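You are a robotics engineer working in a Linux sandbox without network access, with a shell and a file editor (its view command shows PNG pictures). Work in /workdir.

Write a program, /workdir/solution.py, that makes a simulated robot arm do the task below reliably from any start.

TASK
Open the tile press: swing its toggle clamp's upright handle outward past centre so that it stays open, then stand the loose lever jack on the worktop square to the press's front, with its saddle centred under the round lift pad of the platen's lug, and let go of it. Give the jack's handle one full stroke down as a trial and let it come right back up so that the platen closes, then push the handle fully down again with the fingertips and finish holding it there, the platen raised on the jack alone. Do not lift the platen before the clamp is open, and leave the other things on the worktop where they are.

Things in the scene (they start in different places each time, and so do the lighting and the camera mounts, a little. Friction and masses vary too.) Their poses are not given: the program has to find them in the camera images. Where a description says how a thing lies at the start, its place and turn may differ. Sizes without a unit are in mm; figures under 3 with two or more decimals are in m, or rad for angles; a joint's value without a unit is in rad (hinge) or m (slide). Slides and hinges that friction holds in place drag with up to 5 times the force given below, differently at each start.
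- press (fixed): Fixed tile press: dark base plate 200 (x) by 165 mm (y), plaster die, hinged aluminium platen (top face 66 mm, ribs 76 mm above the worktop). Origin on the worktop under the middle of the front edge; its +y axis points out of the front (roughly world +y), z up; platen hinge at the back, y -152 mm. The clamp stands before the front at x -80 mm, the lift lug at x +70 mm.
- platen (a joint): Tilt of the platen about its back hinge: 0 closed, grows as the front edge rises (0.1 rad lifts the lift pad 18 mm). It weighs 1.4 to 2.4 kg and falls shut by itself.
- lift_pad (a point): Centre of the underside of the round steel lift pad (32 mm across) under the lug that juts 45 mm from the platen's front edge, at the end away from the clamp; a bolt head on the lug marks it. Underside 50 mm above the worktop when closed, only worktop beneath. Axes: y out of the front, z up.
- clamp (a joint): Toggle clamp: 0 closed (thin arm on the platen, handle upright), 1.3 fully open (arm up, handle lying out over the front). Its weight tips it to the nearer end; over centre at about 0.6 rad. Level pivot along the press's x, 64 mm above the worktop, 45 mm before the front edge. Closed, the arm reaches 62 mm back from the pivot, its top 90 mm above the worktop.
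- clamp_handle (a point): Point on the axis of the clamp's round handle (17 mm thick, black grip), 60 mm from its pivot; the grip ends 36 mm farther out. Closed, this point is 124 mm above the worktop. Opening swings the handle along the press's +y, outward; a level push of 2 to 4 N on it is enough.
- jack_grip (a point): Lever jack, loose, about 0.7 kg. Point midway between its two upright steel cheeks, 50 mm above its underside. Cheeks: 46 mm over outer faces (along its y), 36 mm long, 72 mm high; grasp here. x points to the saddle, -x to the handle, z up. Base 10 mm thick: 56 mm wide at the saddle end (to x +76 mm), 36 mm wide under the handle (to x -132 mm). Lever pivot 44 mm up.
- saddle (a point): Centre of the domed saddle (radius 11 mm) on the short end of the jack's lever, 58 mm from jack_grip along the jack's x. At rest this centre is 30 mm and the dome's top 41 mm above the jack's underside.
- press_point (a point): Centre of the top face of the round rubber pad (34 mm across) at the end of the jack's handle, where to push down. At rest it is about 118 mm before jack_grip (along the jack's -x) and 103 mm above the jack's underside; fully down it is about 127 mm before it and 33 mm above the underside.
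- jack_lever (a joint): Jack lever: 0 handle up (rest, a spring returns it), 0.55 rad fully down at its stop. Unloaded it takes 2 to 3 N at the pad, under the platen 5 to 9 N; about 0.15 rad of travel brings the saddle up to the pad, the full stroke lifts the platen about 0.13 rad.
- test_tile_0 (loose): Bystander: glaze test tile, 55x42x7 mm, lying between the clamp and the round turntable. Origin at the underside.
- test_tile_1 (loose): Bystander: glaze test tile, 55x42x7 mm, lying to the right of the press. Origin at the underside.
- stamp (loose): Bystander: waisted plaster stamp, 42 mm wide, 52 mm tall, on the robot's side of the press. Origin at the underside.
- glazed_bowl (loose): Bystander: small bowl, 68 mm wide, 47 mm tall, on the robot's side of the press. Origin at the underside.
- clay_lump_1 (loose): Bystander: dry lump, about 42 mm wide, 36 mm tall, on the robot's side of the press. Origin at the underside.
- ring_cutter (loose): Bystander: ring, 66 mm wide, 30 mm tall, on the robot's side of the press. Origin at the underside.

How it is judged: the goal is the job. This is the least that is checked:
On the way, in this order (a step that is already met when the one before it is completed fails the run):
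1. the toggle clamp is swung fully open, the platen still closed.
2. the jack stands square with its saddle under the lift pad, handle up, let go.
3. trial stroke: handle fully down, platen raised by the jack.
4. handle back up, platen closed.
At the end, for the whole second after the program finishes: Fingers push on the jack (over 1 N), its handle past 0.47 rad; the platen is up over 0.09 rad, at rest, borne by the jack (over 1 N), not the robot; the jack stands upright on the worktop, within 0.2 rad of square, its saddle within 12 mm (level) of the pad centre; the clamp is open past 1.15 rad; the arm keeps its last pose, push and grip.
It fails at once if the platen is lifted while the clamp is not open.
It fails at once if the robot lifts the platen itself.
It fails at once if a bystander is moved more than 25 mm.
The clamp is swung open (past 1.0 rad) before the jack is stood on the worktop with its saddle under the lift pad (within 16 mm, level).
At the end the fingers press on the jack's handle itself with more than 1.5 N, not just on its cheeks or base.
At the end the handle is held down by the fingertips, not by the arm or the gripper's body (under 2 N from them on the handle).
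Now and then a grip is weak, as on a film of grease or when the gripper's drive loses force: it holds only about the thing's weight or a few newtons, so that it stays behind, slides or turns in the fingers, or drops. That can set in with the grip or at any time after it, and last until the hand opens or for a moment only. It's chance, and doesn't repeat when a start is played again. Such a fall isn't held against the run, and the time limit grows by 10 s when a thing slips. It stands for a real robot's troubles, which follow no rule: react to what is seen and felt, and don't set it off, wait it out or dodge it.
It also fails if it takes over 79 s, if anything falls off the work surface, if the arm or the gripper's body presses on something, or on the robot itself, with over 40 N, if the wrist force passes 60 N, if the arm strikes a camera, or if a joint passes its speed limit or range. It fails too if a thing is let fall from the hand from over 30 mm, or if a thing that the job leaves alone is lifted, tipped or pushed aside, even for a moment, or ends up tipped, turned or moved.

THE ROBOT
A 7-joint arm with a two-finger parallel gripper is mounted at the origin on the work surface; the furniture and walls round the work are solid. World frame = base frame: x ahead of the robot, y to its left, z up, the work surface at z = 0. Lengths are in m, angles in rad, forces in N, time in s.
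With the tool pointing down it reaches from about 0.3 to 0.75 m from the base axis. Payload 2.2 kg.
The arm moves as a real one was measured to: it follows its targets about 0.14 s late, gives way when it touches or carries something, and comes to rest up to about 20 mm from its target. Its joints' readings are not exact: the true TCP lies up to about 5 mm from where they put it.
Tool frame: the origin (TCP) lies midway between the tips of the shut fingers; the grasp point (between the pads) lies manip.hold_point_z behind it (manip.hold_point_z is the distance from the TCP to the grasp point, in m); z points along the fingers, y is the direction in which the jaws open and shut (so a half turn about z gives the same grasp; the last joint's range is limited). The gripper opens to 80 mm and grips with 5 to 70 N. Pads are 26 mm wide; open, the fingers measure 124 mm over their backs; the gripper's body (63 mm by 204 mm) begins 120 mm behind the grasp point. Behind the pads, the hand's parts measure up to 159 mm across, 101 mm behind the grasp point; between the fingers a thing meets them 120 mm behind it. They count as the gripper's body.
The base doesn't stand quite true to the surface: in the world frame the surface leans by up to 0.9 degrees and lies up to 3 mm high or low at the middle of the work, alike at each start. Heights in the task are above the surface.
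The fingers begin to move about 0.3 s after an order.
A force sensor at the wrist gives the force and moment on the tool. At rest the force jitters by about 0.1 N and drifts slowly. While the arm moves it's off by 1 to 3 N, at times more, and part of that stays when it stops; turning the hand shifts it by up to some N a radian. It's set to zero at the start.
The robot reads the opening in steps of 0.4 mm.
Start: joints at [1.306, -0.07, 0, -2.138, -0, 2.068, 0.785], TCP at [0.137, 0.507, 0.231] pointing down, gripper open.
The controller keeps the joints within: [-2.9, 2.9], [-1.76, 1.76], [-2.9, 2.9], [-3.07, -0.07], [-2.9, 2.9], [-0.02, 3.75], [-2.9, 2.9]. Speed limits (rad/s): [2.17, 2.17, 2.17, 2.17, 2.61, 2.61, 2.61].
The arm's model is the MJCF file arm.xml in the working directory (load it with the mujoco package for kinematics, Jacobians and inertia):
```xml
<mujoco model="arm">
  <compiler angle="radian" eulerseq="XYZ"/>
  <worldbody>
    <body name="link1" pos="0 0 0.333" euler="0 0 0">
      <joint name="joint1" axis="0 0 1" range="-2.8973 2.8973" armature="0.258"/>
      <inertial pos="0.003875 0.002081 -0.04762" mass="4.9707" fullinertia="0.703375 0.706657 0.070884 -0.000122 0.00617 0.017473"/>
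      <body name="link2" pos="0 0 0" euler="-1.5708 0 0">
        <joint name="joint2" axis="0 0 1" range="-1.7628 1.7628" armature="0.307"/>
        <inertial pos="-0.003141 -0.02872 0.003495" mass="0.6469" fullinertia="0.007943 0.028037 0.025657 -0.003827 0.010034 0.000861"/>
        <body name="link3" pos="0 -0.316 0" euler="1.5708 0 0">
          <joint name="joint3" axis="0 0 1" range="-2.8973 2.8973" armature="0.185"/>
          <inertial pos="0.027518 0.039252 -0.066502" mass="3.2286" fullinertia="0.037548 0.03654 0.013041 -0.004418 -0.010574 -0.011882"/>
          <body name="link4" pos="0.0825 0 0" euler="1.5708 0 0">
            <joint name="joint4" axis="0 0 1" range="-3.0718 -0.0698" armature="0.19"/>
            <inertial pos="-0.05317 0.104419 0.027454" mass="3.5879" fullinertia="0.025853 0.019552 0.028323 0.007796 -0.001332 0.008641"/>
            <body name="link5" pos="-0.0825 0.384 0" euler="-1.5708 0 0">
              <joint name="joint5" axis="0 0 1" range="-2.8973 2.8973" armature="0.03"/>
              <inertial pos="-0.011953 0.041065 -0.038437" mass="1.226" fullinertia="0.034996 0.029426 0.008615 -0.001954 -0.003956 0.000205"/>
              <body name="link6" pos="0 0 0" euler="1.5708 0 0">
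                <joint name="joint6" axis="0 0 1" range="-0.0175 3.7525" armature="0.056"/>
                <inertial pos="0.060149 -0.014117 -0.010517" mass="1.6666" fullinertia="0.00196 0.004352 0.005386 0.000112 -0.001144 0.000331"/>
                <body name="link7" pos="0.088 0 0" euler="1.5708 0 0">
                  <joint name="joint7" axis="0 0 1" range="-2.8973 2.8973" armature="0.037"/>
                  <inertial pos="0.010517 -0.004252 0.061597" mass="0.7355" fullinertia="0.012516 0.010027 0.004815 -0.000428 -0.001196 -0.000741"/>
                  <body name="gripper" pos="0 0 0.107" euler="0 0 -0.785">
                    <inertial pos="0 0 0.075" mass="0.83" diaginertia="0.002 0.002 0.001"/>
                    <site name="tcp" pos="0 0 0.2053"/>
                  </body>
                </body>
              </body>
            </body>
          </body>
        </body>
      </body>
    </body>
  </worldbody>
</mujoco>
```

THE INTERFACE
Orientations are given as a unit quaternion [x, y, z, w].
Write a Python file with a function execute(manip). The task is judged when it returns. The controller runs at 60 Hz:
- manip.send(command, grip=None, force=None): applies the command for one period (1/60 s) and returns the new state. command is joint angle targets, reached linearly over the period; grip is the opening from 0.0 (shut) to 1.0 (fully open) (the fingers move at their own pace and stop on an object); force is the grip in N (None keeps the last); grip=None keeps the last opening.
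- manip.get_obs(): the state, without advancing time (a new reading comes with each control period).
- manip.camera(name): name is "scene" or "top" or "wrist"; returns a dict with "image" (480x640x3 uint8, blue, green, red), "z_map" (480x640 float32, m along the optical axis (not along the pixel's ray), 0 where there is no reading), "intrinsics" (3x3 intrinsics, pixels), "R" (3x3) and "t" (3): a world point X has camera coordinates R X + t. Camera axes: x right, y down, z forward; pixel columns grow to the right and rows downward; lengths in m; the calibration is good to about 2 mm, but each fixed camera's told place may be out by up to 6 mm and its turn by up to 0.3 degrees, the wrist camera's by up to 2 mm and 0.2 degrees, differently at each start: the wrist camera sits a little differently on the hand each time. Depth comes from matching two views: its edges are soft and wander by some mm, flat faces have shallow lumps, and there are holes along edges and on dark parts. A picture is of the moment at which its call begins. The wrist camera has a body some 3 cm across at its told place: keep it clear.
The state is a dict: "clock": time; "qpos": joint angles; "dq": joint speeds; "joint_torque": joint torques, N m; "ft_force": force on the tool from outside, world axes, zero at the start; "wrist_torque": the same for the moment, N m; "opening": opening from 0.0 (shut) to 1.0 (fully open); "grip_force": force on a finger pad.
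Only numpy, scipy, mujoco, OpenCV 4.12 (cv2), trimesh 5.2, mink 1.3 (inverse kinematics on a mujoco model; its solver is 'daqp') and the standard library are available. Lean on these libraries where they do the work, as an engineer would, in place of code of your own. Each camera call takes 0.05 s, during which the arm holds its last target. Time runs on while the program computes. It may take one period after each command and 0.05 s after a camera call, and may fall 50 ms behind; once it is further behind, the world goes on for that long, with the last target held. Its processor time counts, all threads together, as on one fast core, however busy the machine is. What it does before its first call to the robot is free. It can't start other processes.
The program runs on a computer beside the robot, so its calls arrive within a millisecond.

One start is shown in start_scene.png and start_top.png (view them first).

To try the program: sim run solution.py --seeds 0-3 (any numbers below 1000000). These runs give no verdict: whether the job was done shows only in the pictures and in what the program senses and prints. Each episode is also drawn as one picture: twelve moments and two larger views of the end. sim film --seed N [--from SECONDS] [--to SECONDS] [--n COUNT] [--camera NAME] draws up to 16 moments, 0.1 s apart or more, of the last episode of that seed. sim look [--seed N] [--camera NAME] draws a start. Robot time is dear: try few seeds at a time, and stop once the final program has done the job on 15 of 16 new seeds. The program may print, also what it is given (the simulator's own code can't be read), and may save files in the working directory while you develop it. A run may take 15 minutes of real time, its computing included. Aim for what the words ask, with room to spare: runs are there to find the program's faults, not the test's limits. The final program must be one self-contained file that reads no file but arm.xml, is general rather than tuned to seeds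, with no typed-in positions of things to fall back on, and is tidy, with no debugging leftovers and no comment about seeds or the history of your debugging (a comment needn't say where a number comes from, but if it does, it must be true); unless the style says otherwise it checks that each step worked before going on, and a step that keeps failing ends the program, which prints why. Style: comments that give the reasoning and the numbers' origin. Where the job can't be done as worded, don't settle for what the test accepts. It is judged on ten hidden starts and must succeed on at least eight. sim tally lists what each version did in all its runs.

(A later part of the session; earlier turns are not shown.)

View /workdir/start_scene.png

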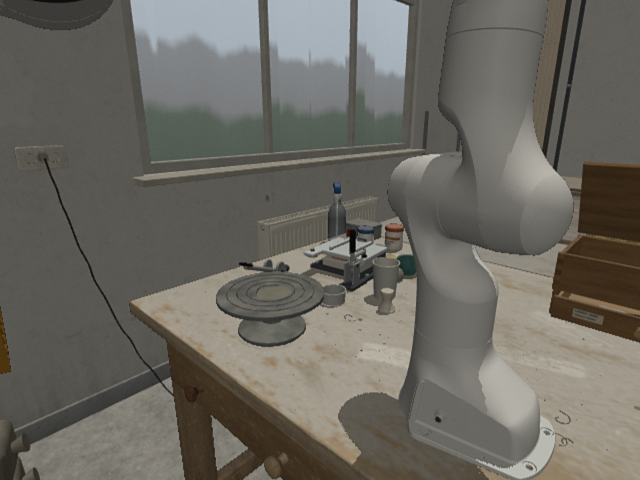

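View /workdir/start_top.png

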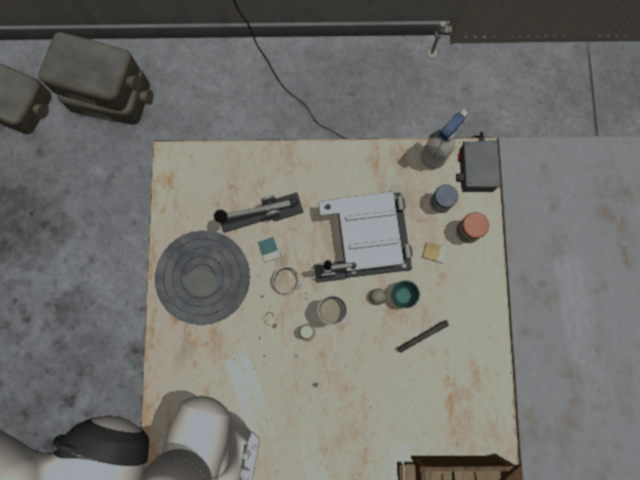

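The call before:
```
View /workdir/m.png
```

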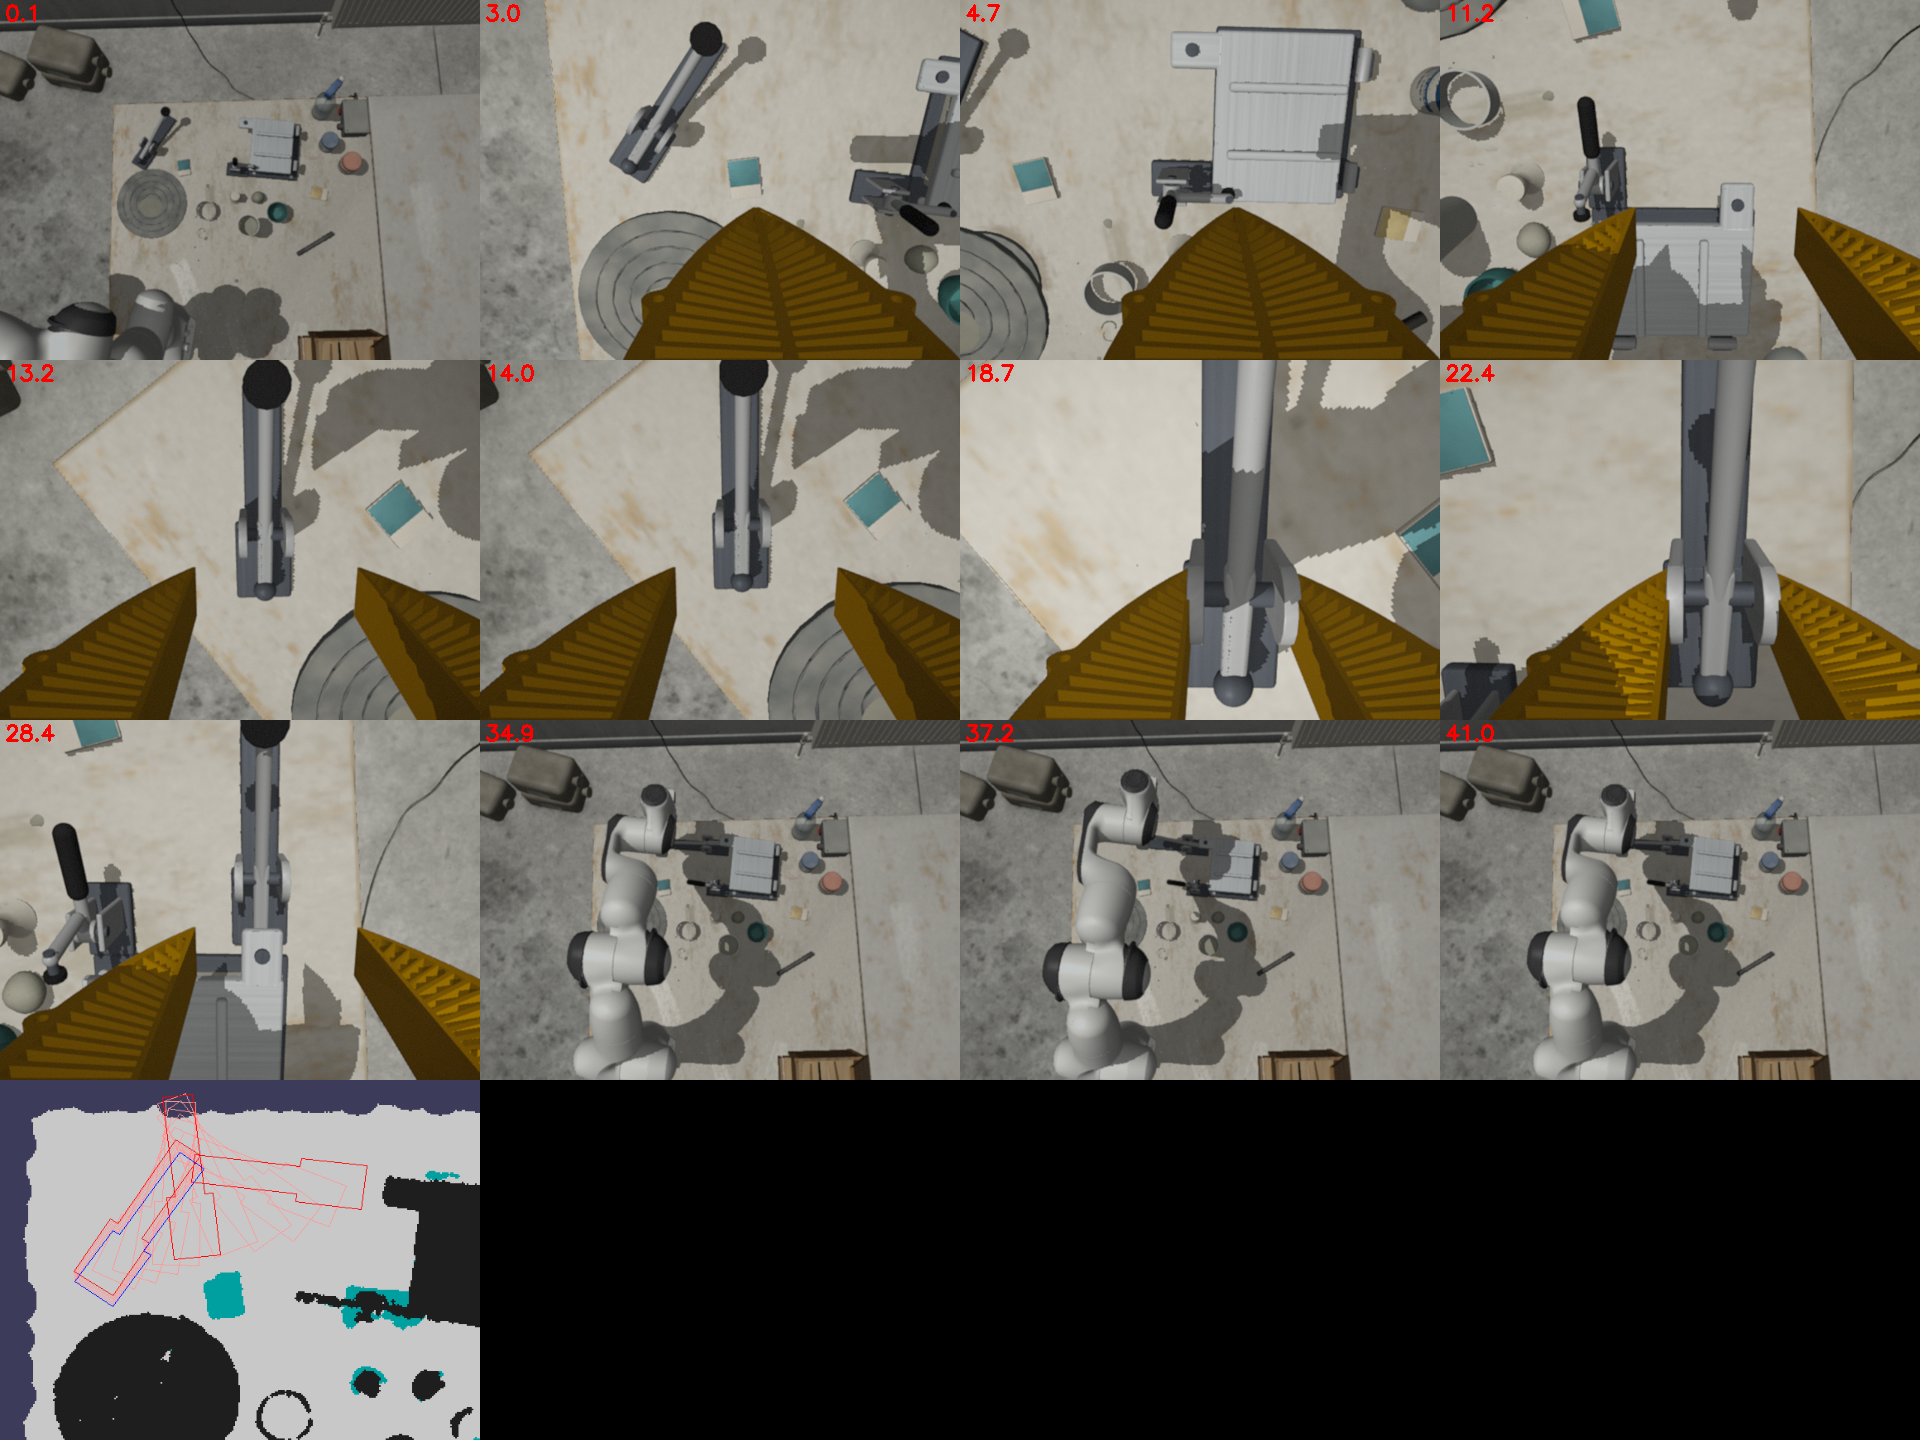

